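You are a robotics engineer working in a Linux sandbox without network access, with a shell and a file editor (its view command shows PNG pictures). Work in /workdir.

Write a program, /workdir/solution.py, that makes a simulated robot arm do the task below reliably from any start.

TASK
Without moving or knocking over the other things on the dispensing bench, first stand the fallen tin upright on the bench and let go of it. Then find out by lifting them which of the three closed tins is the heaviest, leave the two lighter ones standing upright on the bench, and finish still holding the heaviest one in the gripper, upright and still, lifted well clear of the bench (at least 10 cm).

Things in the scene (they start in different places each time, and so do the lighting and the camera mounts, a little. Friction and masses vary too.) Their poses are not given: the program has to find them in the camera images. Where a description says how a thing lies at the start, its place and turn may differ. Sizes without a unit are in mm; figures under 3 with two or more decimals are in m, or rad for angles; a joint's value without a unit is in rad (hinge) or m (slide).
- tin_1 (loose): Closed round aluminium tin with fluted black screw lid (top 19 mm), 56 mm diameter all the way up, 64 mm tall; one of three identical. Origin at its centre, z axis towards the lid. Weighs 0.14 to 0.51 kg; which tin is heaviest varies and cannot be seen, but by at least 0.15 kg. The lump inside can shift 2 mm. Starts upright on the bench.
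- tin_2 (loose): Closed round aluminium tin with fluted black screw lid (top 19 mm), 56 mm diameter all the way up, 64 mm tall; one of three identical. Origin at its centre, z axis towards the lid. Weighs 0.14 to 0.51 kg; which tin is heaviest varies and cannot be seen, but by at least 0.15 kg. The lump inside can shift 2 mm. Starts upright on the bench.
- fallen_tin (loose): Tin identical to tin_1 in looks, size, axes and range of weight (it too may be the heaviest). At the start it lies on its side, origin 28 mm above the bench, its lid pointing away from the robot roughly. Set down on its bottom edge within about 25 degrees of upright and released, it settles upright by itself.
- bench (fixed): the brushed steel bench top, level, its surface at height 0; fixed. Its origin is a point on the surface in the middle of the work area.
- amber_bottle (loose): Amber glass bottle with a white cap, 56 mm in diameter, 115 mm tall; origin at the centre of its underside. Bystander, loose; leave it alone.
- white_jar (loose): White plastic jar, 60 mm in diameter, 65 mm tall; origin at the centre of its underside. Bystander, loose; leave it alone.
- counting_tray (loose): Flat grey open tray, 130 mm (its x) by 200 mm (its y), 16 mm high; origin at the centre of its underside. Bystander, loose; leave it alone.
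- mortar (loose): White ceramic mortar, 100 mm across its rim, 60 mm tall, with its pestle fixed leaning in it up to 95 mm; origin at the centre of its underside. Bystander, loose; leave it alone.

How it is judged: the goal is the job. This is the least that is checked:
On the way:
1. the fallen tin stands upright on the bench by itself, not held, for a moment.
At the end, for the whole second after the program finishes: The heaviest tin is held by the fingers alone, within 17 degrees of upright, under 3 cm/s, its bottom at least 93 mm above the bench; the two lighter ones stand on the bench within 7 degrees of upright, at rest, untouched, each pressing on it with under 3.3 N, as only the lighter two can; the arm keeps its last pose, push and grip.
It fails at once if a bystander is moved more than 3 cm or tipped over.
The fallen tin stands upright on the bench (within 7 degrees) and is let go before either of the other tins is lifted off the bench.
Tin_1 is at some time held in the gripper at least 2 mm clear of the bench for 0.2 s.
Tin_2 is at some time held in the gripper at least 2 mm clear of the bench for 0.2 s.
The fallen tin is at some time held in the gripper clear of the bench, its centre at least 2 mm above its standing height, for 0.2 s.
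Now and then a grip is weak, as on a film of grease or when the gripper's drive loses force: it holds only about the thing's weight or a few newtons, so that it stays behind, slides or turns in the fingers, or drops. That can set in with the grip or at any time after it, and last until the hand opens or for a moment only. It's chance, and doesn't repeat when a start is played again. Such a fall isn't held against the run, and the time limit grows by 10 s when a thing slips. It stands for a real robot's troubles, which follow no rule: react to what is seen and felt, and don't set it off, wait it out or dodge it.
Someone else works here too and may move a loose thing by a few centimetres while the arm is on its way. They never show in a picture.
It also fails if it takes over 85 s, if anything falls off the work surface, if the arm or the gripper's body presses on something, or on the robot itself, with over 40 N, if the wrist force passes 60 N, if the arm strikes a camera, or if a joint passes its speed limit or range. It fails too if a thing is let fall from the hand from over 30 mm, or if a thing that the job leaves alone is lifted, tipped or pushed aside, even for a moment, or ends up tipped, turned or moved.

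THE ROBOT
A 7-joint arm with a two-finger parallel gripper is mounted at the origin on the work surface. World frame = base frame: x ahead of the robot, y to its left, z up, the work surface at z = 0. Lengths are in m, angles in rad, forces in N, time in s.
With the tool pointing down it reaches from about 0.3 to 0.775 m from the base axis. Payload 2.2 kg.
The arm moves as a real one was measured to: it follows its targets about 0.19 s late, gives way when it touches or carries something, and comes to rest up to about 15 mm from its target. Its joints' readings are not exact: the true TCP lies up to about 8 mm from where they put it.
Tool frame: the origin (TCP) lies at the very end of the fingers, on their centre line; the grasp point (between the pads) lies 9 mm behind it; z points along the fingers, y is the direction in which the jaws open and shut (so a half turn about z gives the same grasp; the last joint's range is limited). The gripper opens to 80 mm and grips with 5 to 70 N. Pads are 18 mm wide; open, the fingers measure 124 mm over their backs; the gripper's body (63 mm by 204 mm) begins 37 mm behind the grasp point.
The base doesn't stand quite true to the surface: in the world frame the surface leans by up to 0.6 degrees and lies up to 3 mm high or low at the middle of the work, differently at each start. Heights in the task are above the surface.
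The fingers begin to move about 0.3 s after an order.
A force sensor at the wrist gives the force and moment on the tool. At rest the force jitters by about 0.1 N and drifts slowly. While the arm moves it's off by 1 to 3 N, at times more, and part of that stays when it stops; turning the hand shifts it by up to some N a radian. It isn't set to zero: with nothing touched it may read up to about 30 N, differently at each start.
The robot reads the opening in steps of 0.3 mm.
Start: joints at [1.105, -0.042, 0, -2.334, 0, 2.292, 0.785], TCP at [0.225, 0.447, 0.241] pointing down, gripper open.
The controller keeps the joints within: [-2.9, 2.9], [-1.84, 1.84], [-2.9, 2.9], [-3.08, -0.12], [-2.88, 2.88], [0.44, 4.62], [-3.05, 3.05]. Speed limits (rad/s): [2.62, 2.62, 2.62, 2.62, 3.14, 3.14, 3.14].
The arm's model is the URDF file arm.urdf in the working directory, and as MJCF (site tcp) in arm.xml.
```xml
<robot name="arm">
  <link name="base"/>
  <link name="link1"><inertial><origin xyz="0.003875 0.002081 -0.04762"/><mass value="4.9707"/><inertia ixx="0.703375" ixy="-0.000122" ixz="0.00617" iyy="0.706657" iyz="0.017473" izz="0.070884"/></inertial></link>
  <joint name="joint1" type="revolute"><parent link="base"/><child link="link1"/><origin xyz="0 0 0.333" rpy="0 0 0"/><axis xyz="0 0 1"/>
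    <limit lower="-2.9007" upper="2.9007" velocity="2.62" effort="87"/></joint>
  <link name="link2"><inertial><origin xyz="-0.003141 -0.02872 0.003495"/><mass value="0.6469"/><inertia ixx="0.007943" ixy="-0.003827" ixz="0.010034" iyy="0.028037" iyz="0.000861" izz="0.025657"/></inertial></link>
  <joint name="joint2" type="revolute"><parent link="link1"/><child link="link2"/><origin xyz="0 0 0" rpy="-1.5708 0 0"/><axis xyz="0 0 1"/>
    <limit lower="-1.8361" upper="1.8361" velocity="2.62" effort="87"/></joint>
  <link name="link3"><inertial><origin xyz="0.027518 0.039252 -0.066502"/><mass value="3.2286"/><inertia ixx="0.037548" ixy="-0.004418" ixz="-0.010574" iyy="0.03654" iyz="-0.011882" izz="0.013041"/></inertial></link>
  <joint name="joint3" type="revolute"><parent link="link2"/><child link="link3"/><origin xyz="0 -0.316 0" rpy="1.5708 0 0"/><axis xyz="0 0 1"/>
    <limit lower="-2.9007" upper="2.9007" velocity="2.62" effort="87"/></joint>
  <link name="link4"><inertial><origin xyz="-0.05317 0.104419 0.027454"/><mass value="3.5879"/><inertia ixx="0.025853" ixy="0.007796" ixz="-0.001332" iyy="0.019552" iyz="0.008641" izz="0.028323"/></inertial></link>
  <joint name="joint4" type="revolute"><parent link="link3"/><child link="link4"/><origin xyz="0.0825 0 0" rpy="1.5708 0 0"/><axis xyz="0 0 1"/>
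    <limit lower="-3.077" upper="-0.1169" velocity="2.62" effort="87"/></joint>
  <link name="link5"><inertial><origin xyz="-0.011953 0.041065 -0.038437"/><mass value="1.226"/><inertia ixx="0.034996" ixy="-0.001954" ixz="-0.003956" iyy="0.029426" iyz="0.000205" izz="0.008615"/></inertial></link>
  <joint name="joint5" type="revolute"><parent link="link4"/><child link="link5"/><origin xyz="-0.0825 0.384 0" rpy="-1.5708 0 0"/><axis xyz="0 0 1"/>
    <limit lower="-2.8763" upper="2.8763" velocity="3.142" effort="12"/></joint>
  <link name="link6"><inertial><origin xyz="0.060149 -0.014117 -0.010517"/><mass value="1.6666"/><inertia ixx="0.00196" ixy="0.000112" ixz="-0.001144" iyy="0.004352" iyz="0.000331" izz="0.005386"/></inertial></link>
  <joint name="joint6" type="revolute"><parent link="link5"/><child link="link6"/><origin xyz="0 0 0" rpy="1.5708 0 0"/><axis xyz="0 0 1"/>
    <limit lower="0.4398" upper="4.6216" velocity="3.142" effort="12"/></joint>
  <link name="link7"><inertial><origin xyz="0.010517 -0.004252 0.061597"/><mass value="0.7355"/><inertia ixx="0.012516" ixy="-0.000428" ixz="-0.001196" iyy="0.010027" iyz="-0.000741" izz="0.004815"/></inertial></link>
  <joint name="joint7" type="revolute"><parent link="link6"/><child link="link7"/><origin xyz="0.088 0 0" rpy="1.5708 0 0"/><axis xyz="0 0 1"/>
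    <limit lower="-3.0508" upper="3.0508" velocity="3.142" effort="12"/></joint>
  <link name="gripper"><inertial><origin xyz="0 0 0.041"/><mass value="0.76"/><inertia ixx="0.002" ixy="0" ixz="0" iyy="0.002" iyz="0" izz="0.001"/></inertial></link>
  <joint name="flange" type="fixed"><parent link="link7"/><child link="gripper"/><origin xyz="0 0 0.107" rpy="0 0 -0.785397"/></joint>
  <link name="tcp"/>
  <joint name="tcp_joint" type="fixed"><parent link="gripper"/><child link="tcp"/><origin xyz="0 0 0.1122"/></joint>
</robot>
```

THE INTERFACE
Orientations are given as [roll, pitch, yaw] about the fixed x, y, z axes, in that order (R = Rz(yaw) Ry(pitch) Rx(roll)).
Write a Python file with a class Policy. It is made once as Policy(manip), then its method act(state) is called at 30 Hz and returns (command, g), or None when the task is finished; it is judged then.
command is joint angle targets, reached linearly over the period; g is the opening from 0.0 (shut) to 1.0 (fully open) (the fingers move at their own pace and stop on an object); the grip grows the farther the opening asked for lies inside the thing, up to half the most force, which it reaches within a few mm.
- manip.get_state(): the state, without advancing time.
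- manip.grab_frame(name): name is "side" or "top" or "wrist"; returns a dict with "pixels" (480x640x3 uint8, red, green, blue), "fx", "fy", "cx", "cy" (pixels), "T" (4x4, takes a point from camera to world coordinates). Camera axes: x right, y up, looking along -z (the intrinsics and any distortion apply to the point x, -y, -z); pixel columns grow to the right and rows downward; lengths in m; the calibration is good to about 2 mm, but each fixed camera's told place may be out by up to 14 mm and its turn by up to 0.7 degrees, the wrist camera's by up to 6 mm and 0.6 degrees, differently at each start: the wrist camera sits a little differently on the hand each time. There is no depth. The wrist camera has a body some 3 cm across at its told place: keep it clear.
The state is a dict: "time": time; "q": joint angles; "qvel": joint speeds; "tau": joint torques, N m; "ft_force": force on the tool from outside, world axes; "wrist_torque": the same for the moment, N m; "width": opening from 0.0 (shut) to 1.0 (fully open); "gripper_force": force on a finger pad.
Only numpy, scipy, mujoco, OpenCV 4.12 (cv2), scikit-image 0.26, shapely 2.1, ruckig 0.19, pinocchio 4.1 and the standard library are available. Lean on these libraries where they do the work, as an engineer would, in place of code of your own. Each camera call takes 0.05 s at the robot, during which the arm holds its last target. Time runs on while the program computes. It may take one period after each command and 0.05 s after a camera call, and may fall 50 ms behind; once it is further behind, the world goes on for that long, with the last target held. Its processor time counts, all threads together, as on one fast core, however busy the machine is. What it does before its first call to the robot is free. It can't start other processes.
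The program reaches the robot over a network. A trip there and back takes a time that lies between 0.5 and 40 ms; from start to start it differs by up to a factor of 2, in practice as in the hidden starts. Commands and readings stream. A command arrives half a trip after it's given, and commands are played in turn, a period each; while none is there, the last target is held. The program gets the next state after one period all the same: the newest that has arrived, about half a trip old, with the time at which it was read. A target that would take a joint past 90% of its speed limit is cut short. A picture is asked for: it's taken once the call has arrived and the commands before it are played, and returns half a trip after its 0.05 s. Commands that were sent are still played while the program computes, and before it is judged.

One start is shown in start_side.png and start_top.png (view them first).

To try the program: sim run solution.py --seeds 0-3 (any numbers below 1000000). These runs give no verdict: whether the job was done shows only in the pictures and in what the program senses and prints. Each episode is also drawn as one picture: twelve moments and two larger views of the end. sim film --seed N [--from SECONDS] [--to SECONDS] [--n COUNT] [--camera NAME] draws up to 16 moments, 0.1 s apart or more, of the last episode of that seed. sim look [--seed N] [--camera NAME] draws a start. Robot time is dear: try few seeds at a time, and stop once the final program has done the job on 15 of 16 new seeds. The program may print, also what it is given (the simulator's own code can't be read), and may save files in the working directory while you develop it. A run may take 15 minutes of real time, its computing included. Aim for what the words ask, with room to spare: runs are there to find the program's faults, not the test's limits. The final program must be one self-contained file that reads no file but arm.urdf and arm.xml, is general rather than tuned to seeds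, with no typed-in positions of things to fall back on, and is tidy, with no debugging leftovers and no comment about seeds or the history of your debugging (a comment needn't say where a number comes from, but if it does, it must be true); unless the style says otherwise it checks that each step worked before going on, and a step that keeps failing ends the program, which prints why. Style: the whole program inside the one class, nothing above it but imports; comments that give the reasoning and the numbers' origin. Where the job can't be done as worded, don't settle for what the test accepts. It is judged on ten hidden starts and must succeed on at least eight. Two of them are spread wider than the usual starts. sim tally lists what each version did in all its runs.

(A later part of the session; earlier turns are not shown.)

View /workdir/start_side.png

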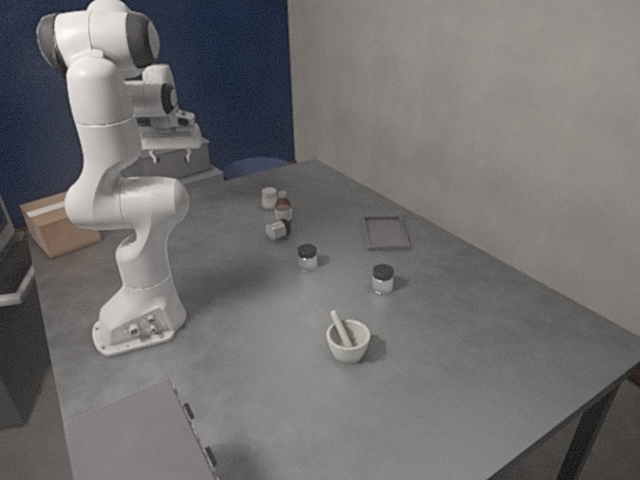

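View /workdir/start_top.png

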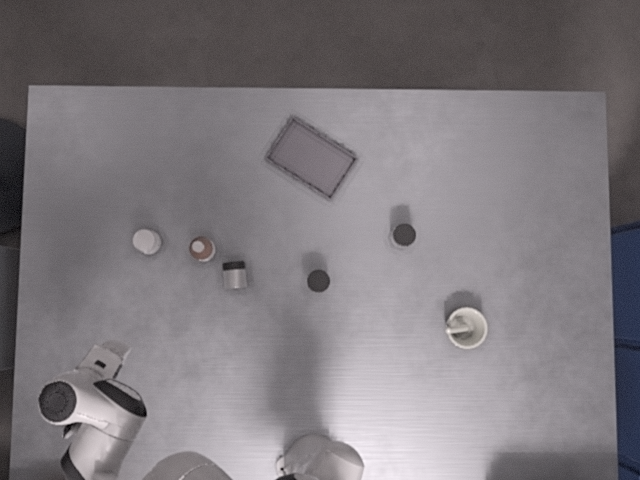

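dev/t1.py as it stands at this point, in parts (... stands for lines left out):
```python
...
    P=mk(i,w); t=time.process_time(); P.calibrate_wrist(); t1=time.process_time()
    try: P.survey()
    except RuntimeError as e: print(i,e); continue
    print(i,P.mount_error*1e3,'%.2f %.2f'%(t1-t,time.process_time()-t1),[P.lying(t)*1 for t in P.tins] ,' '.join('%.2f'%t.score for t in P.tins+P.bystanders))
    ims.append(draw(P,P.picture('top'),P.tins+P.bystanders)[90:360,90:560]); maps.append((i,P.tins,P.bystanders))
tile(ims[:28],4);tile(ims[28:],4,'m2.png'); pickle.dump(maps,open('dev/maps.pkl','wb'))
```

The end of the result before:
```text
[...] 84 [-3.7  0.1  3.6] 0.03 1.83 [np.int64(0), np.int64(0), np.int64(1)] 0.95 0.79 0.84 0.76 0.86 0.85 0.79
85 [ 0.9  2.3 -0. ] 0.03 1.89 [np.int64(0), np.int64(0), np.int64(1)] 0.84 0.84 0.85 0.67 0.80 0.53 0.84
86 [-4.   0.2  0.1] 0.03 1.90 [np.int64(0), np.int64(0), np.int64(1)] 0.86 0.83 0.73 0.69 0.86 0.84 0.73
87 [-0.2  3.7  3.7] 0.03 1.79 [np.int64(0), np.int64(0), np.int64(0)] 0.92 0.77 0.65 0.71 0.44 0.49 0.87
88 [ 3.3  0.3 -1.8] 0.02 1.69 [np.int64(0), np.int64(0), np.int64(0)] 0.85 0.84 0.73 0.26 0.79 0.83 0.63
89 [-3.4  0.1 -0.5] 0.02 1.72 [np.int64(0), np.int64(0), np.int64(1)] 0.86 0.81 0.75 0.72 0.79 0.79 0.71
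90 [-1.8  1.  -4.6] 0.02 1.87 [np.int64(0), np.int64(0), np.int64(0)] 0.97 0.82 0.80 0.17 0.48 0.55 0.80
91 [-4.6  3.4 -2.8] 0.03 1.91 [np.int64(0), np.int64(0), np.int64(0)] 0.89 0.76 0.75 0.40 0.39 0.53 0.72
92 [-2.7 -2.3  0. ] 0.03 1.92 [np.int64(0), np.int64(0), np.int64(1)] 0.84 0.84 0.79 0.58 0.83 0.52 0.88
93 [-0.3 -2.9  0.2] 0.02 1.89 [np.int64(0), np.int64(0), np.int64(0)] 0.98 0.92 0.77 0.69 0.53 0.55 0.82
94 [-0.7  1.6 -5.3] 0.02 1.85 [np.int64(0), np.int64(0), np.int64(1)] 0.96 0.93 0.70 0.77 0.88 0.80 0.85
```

View /workdir/m.png

```bash
cd /workdir; cat > dev/t2.py <<'E'
from off import *
ims=[]
for i,t,_ in pickle.load(open('dev/maps.pkl','rb'))[:0]: pass
for i,(x,y) in ((3,(332,240)),(5,(280,184)),(7,(356,238)),(11,(248,202)),(7,(190,240)),(7,(479,263)),(3,(146,197)),(3,(150,299))):
    im=cv2.imread(f'pics/look_{i}.png')[y-30:y+30,x-30:x+30]; ims.append(cv2.resize(np.clip(im*1.4,0,255).astype(np.uint8),None,fx=7,fy=7,interpolation=cv2.INTER_CUBIC))
tile(ims,4,'m3.png')
E
python dev/t2.py
```

View /workdir/m3.png

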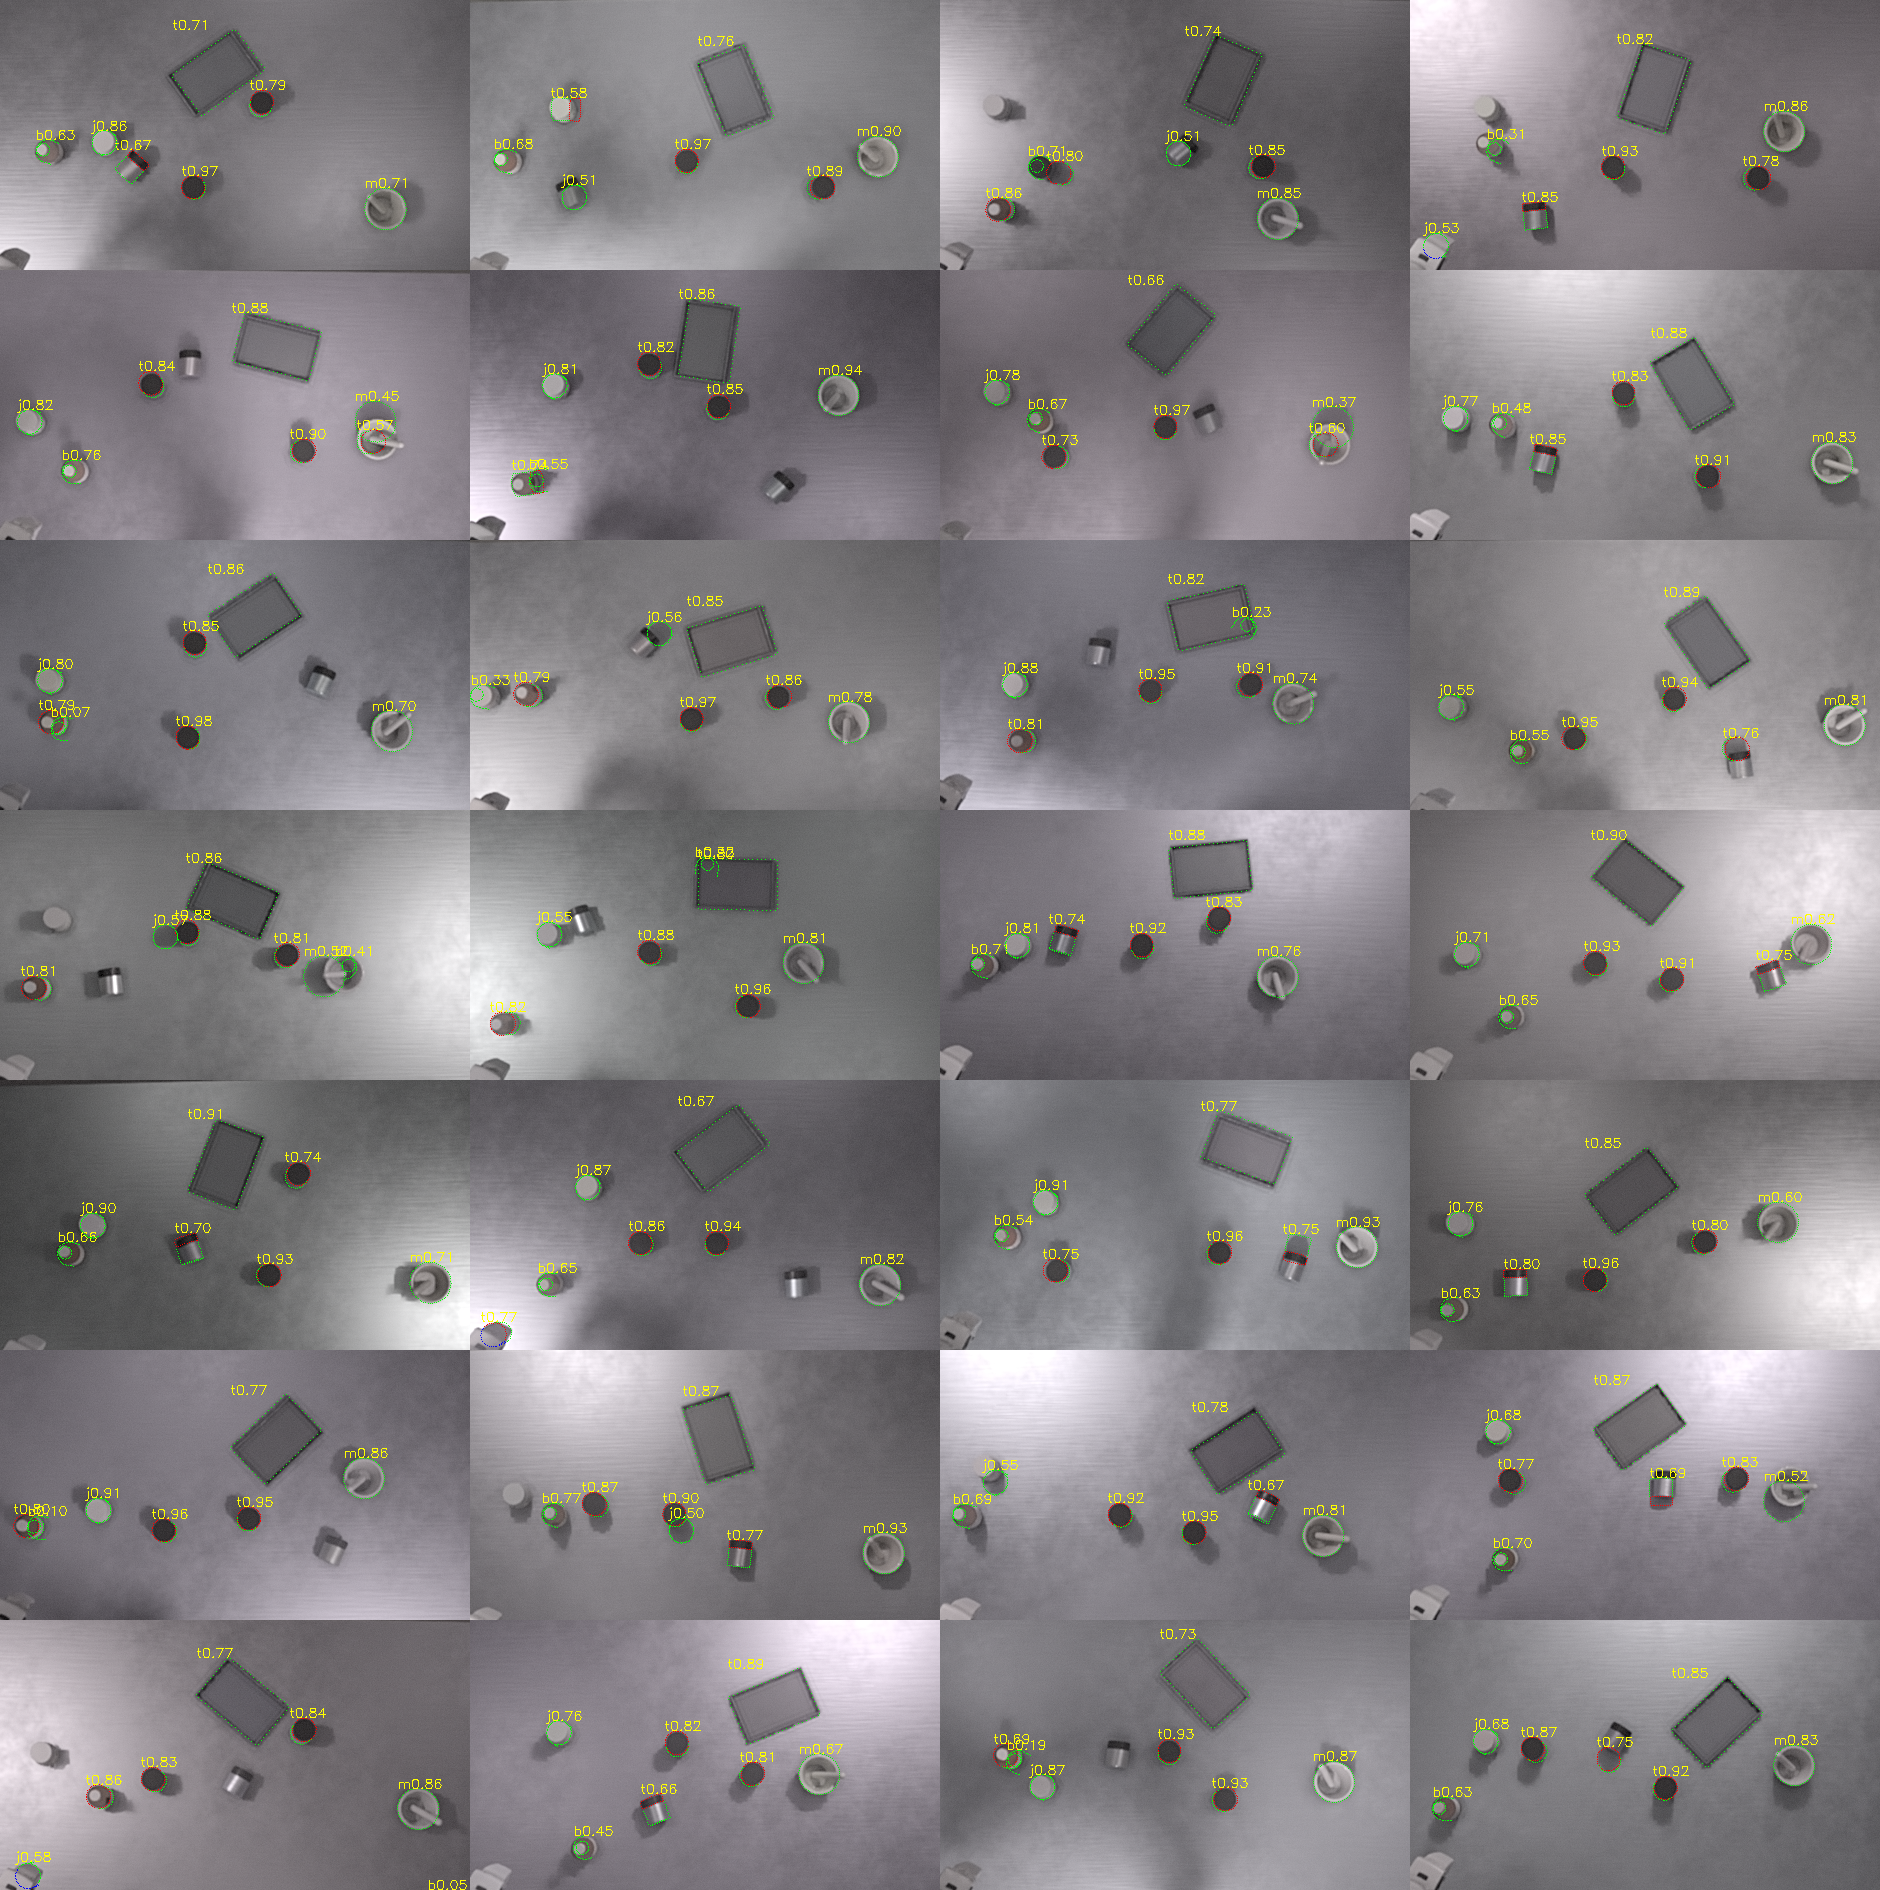

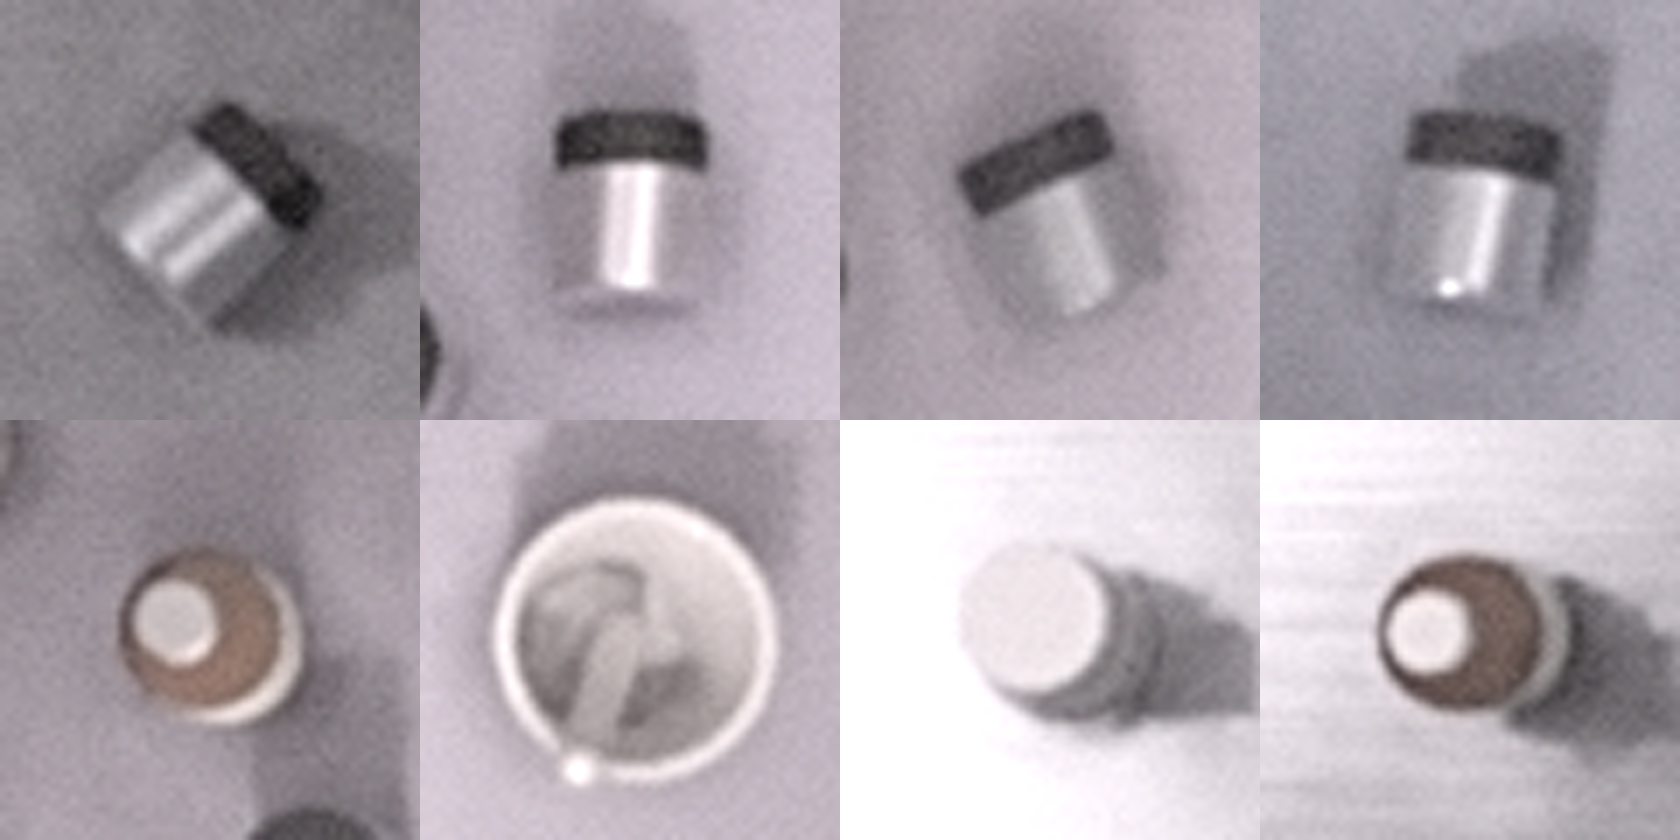

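```bash
cd /workdir; cat > dev/ed1.py <<'E'
import re
s=open('solution.py').read()
def between(a,b,new):
    global s
    i=s.index(a); j=s.index(b,i); s=s[:i]+new+s[j:]
def rep(a,b):
    global s
    assert s.count(a)==1,(a,s.count(a)); s=s.replace(a,b)
between('    def survey(self):','    def look(self, tin):','''    def survey(self):
        """Find the tins, and the first time the bystanders too, in a picture from the top camera."""
        view = self.picture("top")
        # Brightness against the surrounding bench: below zero where it is darker.
        around = cv2.medianBlur(view.grey.astype(np.uint8), 61)
        view.tone = (cv2.GaussianBlur(view.grey, (0, 0), 1.5) + 1) / (around + 1.0) - 1
        # The most distinctive things first: what is found is ruled out for the rest.
        first = not self.tins
        for kind in ("bottle", "mortar", "tray") if first else ():
            self.bystanders.append(self.find_bystander(view, kind))
        found = self.find_tins(view)
        if len(found) < 3:
            raise RuntimeError(f"only {len(found)} of the three tins can be seen")
        if first:
            self.tins = sorted(found, key=self.lying)
            for n, tin in enumerate(self.tins):
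                tin.name, tin.weights = f"tin {n + 1}", []
            self.bystanders.append(self.find_bystander(view, "jar"))
            return
        # Tins are told apart by place: at most one has gone far.
        order = min(itertools.permutations(found), key=lambda order: sum(
            np.sqrt(np.linalg.norm(old.pos - new.pos)) for old, new in zip(self.tins, order)))
        for old, new in zip(self.tins, order):
            old.pos, old.R = new.pos, new.R

    def vacant(self, places, things, room):
        """Which of the places are at least `room` outside all the things."""
        clear = np.ones(len(places), bool)
        for thing in things:
            if thing.kind == "tray":
                local = np.abs((places - thing.pos) @ thing.R)[:, :2]
                clear &= (local - self.SOLIDS["tray"][0][1][:2]).max(axis=1) > room
            else:
                clear &= np.linalg.norm((places - thing.pos)[:, :2], axis=1) > self.SOLIDS[thing.kind][0][1][0] + room
        return clear

    def sample(self, view, image, points):
        pixels, seen = self.pixels(view, self.project(view, points))
        return np.where(seen, image[pixels[..., 1], pixels[..., 0]], 0.0)

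    def find_tins(self, view):
        """Try every way a tin can rest at each dark spot, and keep the three best that are apart."""
        places = self.work_area(0.004, 0.85)
        places = places[self.vacant(places, self.bystanders, 0.005)] + 0.06 * self.UP
        pixels, seen = self.pixels(view, self.project(view, places))
        area = np.zeros_like(view.tone)
        area[pixels[seen, 1], pixels[seen, 0]] = 1
        darkness = -cv2.GaussianBlur(view.tone, (0, 0), 2) * cv2.dilate(area, np.ones((3, 3)))
        candidates = []
        for row, column in peak_local_max(darkness, min_distance=8, threshold_abs=0.12, num_peaks=10):
            lid = places[np.abs(pixels - (column, row)).sum(axis=1).argmin()]
            candidates.append(self.search(view, [self.placed("tin", lid)], self.grid(0.027, 0.003)))
            # A lying tin's centre is 22 mm from the middle of its lid.
            guesses = [self.placed("tin", lid - 0.022 * np.array([np.cos(a), np.sin(a), 0]), a)
                       for a in np.radians(np.arange(0, 360, 15))]
            for half in (guesses[:12], guesses[12:]):   # the lid alone looks alike from both ends
                candidates.append(self.search(view, half, self.grid(0.024, 0.003)))
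        # A shadow can have a lid's outline, but a lid is darker, all over, and the metal is not.
        disc = self.grid(0.02, 0.01) + self.HALF * self.UP
        for tin in candidates:
            if self.lying(tin):
                lid, metal = (tin.pos + np.outer(np.linspace(-0.018, 0.018, 7), tin.R[:, 1])
                              + along * tin.R[:, 2] + 0.024 * self.UP for along in (0.022, -0.008))
                beside = min(self.sample(view, view.tone, metal).max(), 0.1)
            else:
                lid, beside = tin.pos + disc, 0.0
            tin.score += min(beside - np.percentile(self.sample(view, view.tone, lid), 75), 0.5) - 0.4
        tins = []
        for tin in sorted(candidates, key=lambda tin: -tin.score):
            if tin.score > 0.3 and self.vacant(tin.pos[None], tins + self.bystanders, 0.02 + 0.015 * bool(tins) * 0)[0] and self.vacant(tin.pos[None], tins, 0.035)[0]:
                tins.append(tin)
        return tins[:3]

    def find_bystander(self, view, kind):
        """Search the whole bench for the thing's upper rim, or for the bottle's amber colour."""
        places = self.work_area(0.008 if kind == "tray" else 0.004, 1.0 if kind == "tray" else 0.9)
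        places = places[self.vacant(places, self.tins + self.bystanders, 0.025)]
        if kind == "bottle":
            red, green, blue = cv2.split(cv2.GaussianBlur(view.rgb.astype(np.float32), (0, 0), 4))
            amber = self.sample(view, (2 * red - green - blue) / (red + green + blue + 40), places + 0.09 * self.UP)
            return self.search(view, [self.placed(kind, places[amber.argmax()])], self.grid(0.024, 0.003))
        # Right below the camera, the outline is just the upper rim.
        yaws = np.radians(np.arange(0, 180, 7.5)) if kind == "tray" else [0.0]
        offsets = places - view.eye * (1, 1, 0)
        scores = np.array([self.scan(view, self.placed(kind, view.eye, yaw), offsets, 32) for yaw in yaws])
        if kind == "jar":   # which a round shadow would outdo, were it not white
            scores += 2 * np.minimum(self.sample(view, view.tone, places + 0.065 * self.UP), 0.1)
        best = np.argsort(-scores, axis=None)[:3]
        guesses = [self.placed(kind, places[j], yaws[i]) for i, j in zip(*np.unravel_index(best, scores.shape))]
        return self.search(view, guesses, self.grid(0.006, 0.003))

''')
rep('''            if tin.score > 0.3 and self.vacant(tin.pos[None], tins + self.bystanders, 0.02 + 0.015 * bool(tins) * 0)[0] and self.vacant(tin.pos[None], tins, 0.035)[0]:
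''','''            if tin.score > 0.3 and self.vacant(tin.pos[None], tins + self.bystanders, 0.024)[0]:
''')
between('    def outline(self','        eye = thing.R.T','''    def outline(self, thing, eye):
        """Lines that a thing shows to the eye, as (points, inner point, shade), in its own frame.
        The shade is 1 if the inner point's side of the line is the darker, -1 if it is the
        lighter, and 0 if it can be either."""
        if thing.kind == "fingertips":
            tips = [self.FINGERTIP * (1, side, 1) for side in (1, -1)]
            return [(tip, tip.mean(axis=0), 1) for tip in tips]
        if thing.kind == "tray":
            corners = [(1, 1), (-1, 1), (-1, -1), (1, -1), (1, 1)]
            return [(np.array([(0.065 * x, 0.100 * y, 0.016) for x, y in corners]), (0, 0, 0), 0)]
''')
between('        if thing.kind == "mortar":\n            return [(rim','        a, b, dark =','''        def part(height, shade, *lines):
            return [(line, (0, 0, height), shade) for line in lines]

        # Sizes that the task doesn't give (caps, shoulder, wall thickness) are read off pictures.
        if thing.kind == "mortar":
            return part(0.060, 0, rim(0.050, 0.060, "all"), rim(0.0445, 0.060, "all"))
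        if thing.kind == "jar":
            return part(0.065, 0, rim(0.028, 0.065, "all"), *sides(0.030, 0, 0.045))
        if thing.kind == "bottle":
            return (part(0.115, -1, rim(0.0135, 0.115, "far"), rim(0.0135, 0.098, "near"))
                    + part(0.075, 0, rim(0.028, 0.075, "far"), *sides(0.028, 0, 0.075)))
        r, top, seam = self.RADIUS, self.HALF, self.HALF - self.LID
        lid = [rim(r, top, "far" if eye[2] > top else "near"), rim(r, seam, "near"), *sides(r, seam, top)]
        body = [rim(r, -top, "all" if eye[2] < -top else "near"), *sides(r, -top, seam)]
        return part((top + seam) / 2, 1, *lid) + part(0, 0, *body)

    def lay(self, view, thing, count=90):
        """Points spread along the outline's image: (points, pixels, seen, normals, signed).
        Normals are complex, and point from dark to light where that is known (signed)."""
        lines = self.outline(thing, view.eye)
        owner = np.repeat(np.arange(len(lines)), [len(line[0]) - 1 for line in lines])
        shade = np.array([line[2] for line in lines])[owner]
        starts, ends, inner = (thing.pos + local @ thing.R.T for local in (
            np.vstack([line[0][:-1] for line in lines]), np.vstack([line[0][1:] for line in lines]),
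            np.array([line[1] for line in lines])[owner]))
''')
between('        a, b, dark =','    def agreement','''        a, b, middle = (self.project(view, points) @ (1, 1j) for points in (starts, ends, inner))
        # Lines of unknown shade, like bare metal on steel, often don't show: they get fewer points.
        shares = (np.abs(b - a) + 1e-6) * np.where(shade, 1, 0.3)
        run = np.cumsum(shares)
        marks = (np.arange(count) + 0.5) / count * run[-1]
        i = np.searchsorted(run, marks)
        points = ends[i] + ((run[i] - marks) / shares[i])[:, None] * (starts - ends)[i]
        normals = 1j * (b - a) / (np.abs(b - a) + 1e-6)
        normals *= np.where(((a - middle) * normals.conj()).real * shade < 0, -1, 1)
        uv = self.project(view, points)
        return points, uv, self.pixels(view, uv)[1], normals[i], shade[i] != 0

''')
rep('def rim(radius, z, part):','def rim(radius, z, which):'); rep('(0, 2 * np.pi)}[part])','(0, 2 * np.pi)}[which])')
rep('min(self.model.geom_rbound[i], 0.11) *','(min(self.model.geom_rbound[i], 0.11) + 0.03) *')
open('solution.py','w').write(s)
E
python dev/ed1.py; sed -i 's/P.lying(t)\*1/int(P.lying(t))/; s/P.mount_error\*1e3,//' dev/t1.py; OMP_NUM_THREADS=1 python dev/t1.py
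```

View /workdir/m.png

View /workdir/m2.png

```text
1 0.04 1.97 [0, 0, 1] 1.06 1.02 0.91 0.72 0.68 0.71 0.87
2 0.02 1.71 [0, 0, 1] 1.06 1.04 0.84 0.85 0.67 0.76 0.85
3 0.02 1.74 [0, 0, 1] 1.01 0.96 0.93 0.95 0.76 0.75 0.29
4 0.02 1.84 [0, 0, 1] 1.05 0.99 1.00 0.94 0.80 0.81 0.37
5 0.03 1.84 [0, 0, 1] 1.04 1.02 0.80 0.87 0.67 0.88 0.68
6 0.02 1.88 [0, 0, 1] 0.99 0.98 0.83 0.77 0.81 0.86 0.87
7 0.02 1.81 [0, 0, 1] 1.06 0.95 0.86 0.87 0.79 0.66 0.82
8 0.02 1.91 [0, 0, 1] 1.03 0.99 1.01 0.91 0.73 0.86 0.80
9 0.02 1.80 [0, 0, 1] 1.08 1.01 0.83 0.82 0.61 0.86 0.68
10 0.02 1.81 [0, 0, 1] 1.07 1.02 0.88 0.80 0.74 0.85 0.49
11 0.02 1.84 [0, 0, 1] 1.03 0.98 0.80 0.96 0.57 0.82 0.87
12 0.02 1.83 [0, 0, 1] 1.06 1.05 0.95 0.93 0.71 0.89 0.77
55 0.02 1.79 [0, 0, 1] 1.02 0.99 0.92 0.88 0.67 0.86 0.59
56 0.02 1.75 [0, 0, 1] 1.07 1.03 0.75 0.52 0.73 0.80 0.28
57 0.02 1.71 [0, 0, 1] 1.04 0.95 0.93 0.84 0.67 0.88 0.83
58 0.02 1.79 [0, 0, 1] 1.04 1.03 0.93 0.87 0.73 0.90 0.71
59 0.02 1.70 [0, 0, 1] 1.05 0.96 0.87 0.86 0.76 0.91 0.71
60 0.02 1.81 [0, 0, 1] 0.97 0.93 0.70 0.84 0.74 0.67 0.90
61 0.03 1.74 [0, 0, 1] 1.06 0.94 0.89 0.77 0.78 0.77 0.80
62 0.03 1.74 [0, 0, 1] 1.04 1.00 0.85 0.81 0.69 0.85 0.72
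63 0.02 1.88 [0, 0, 1] 1.07 1.06 0.86 0.84 0.77 0.79 0.87
64 0.02 1.80 [0, 0, 1] 1.02 0.98 0.95 0.91 0.86 0.87 0.72
65 0.02 1.74 [0, 0, 1] 1.07 1.05 0.80 0.78 0.70 0.84 0.38
66 0.02 1.78 [0, 0, 1] 1.00 0.98 0.93 0.92 0.60 0.87 0.78
67 0.02 1.67 [0, 0, 1] 1.02 1.00 0.91 0.96 0.74 0.75 0.65
68 0.02 1.73 [0, 0, 1] 0.93 0.91 0.88 0.86 0.60 0.89 0.72
69 0.02 1.78 [0, 0, 1] 1.02 1.01 0.84 0.76 0.78 0.73 0.82
70 0.02 1.77 [0, 0, 1] 1.04 1.00 0.89 0.82 0.76 0.85 0.73
71 0.03 1.82 [0, 0, 1] 1.02 0.98 0.82 0.88 0.59 0.77 0.62
72 0.02 1.79 [0, 0, 1] 1.02 1.00 0.97 0.65 0.73 0.82 0.36
73 0.02 1.80 [0, 0, 1] 1.05 1.05 0.91 0.94 0.74 0.91 0.66
74 0.03 1.82 [0, 0, 1] 1.07 1.00 0.88 0.87 0.70 0.89 0.85
75 0.02 1.80 [0, 0, 1] 0.99 0.96 0.81 0.90 0.78 0.65 0.60
76 0.03 1.90 [0, 0, 1] 1.07 0.99 0.89 0.96 0.70 0.86 0.90
77 0.02 1.83 [0, 0, 1] 0.99 0.97 0.90 0.86 0.60 0.85 0.74
78 0.02 1.76 [0, 0, 1] 0.97 0.95 0.87 0.85 0.72 0.65 0.87
79 0.02 1.79 [0, 0, 1] 1.04 0.96 0.91 0.80 0.79 0.89 0.85
80 0.03 1.83 [0, 0, 1] 1.03 0.96 0.65 0.93 0.68 0.69 0.62
81 0.03 1.88 [0, 0, 1] 1.01 0.98 0.82 0.87 0.62 0.87 0.66
82 0.02 1.86 [0, 0, 1] 1.06 1.02 0.85 0.88 0.74 0.92 0.67
83 0.02 1.75 [0, 0, 1] 1.05 0.94 0.81 0.96 0.81 0.76 0.68
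84 0.02 1.71 [0, 0, 1] 1.07 0.87 0.98 0.88 0.70 0.79 0.87
85 0.02 1.74 [0, 0, 1] 0.95 0.89 0.99 0.88 0.73 0.84 0.57
86 0.02 1.81 [0, 0, 1] 1.00 0.95 0.89 0.80 0.72 0.72 0.87
87 0.02 1.80 [0, 0, 1] 1.05 0.98 0.78 0.86 0.72 0.87 0.23
88 0.02 1.92 [0, 0, 1] 1.02 0.99 0.87 0.85 0.62 0.67 0.73
89 0.02 1.89 [0, 0, 1] 1.02 0.93 0.94 0.90 0.67 0.71 0.68
90 0.02 1.83 [0, 0, 1] 1.08 1.03 0.91 0.90 0.69 0.79 0.78
91 0.02 1.81 [0, 0, 1] 1.03 0.99 0.85 0.93 0.71 0.72 0.55
92 0.02 1.79 [0, 0, 1] 1.00 0.99 0.92 0.73 0.72 0.81 0.77
93 0.02 1.82 [0, 0, 1] 1.08 1.04 0.88 0.88 0.68 0.85 0.64
94 0.03 1.84 [0, 0, 1] 0.99 0.99 0.92 0.89 0.80 0.85 0.83
```

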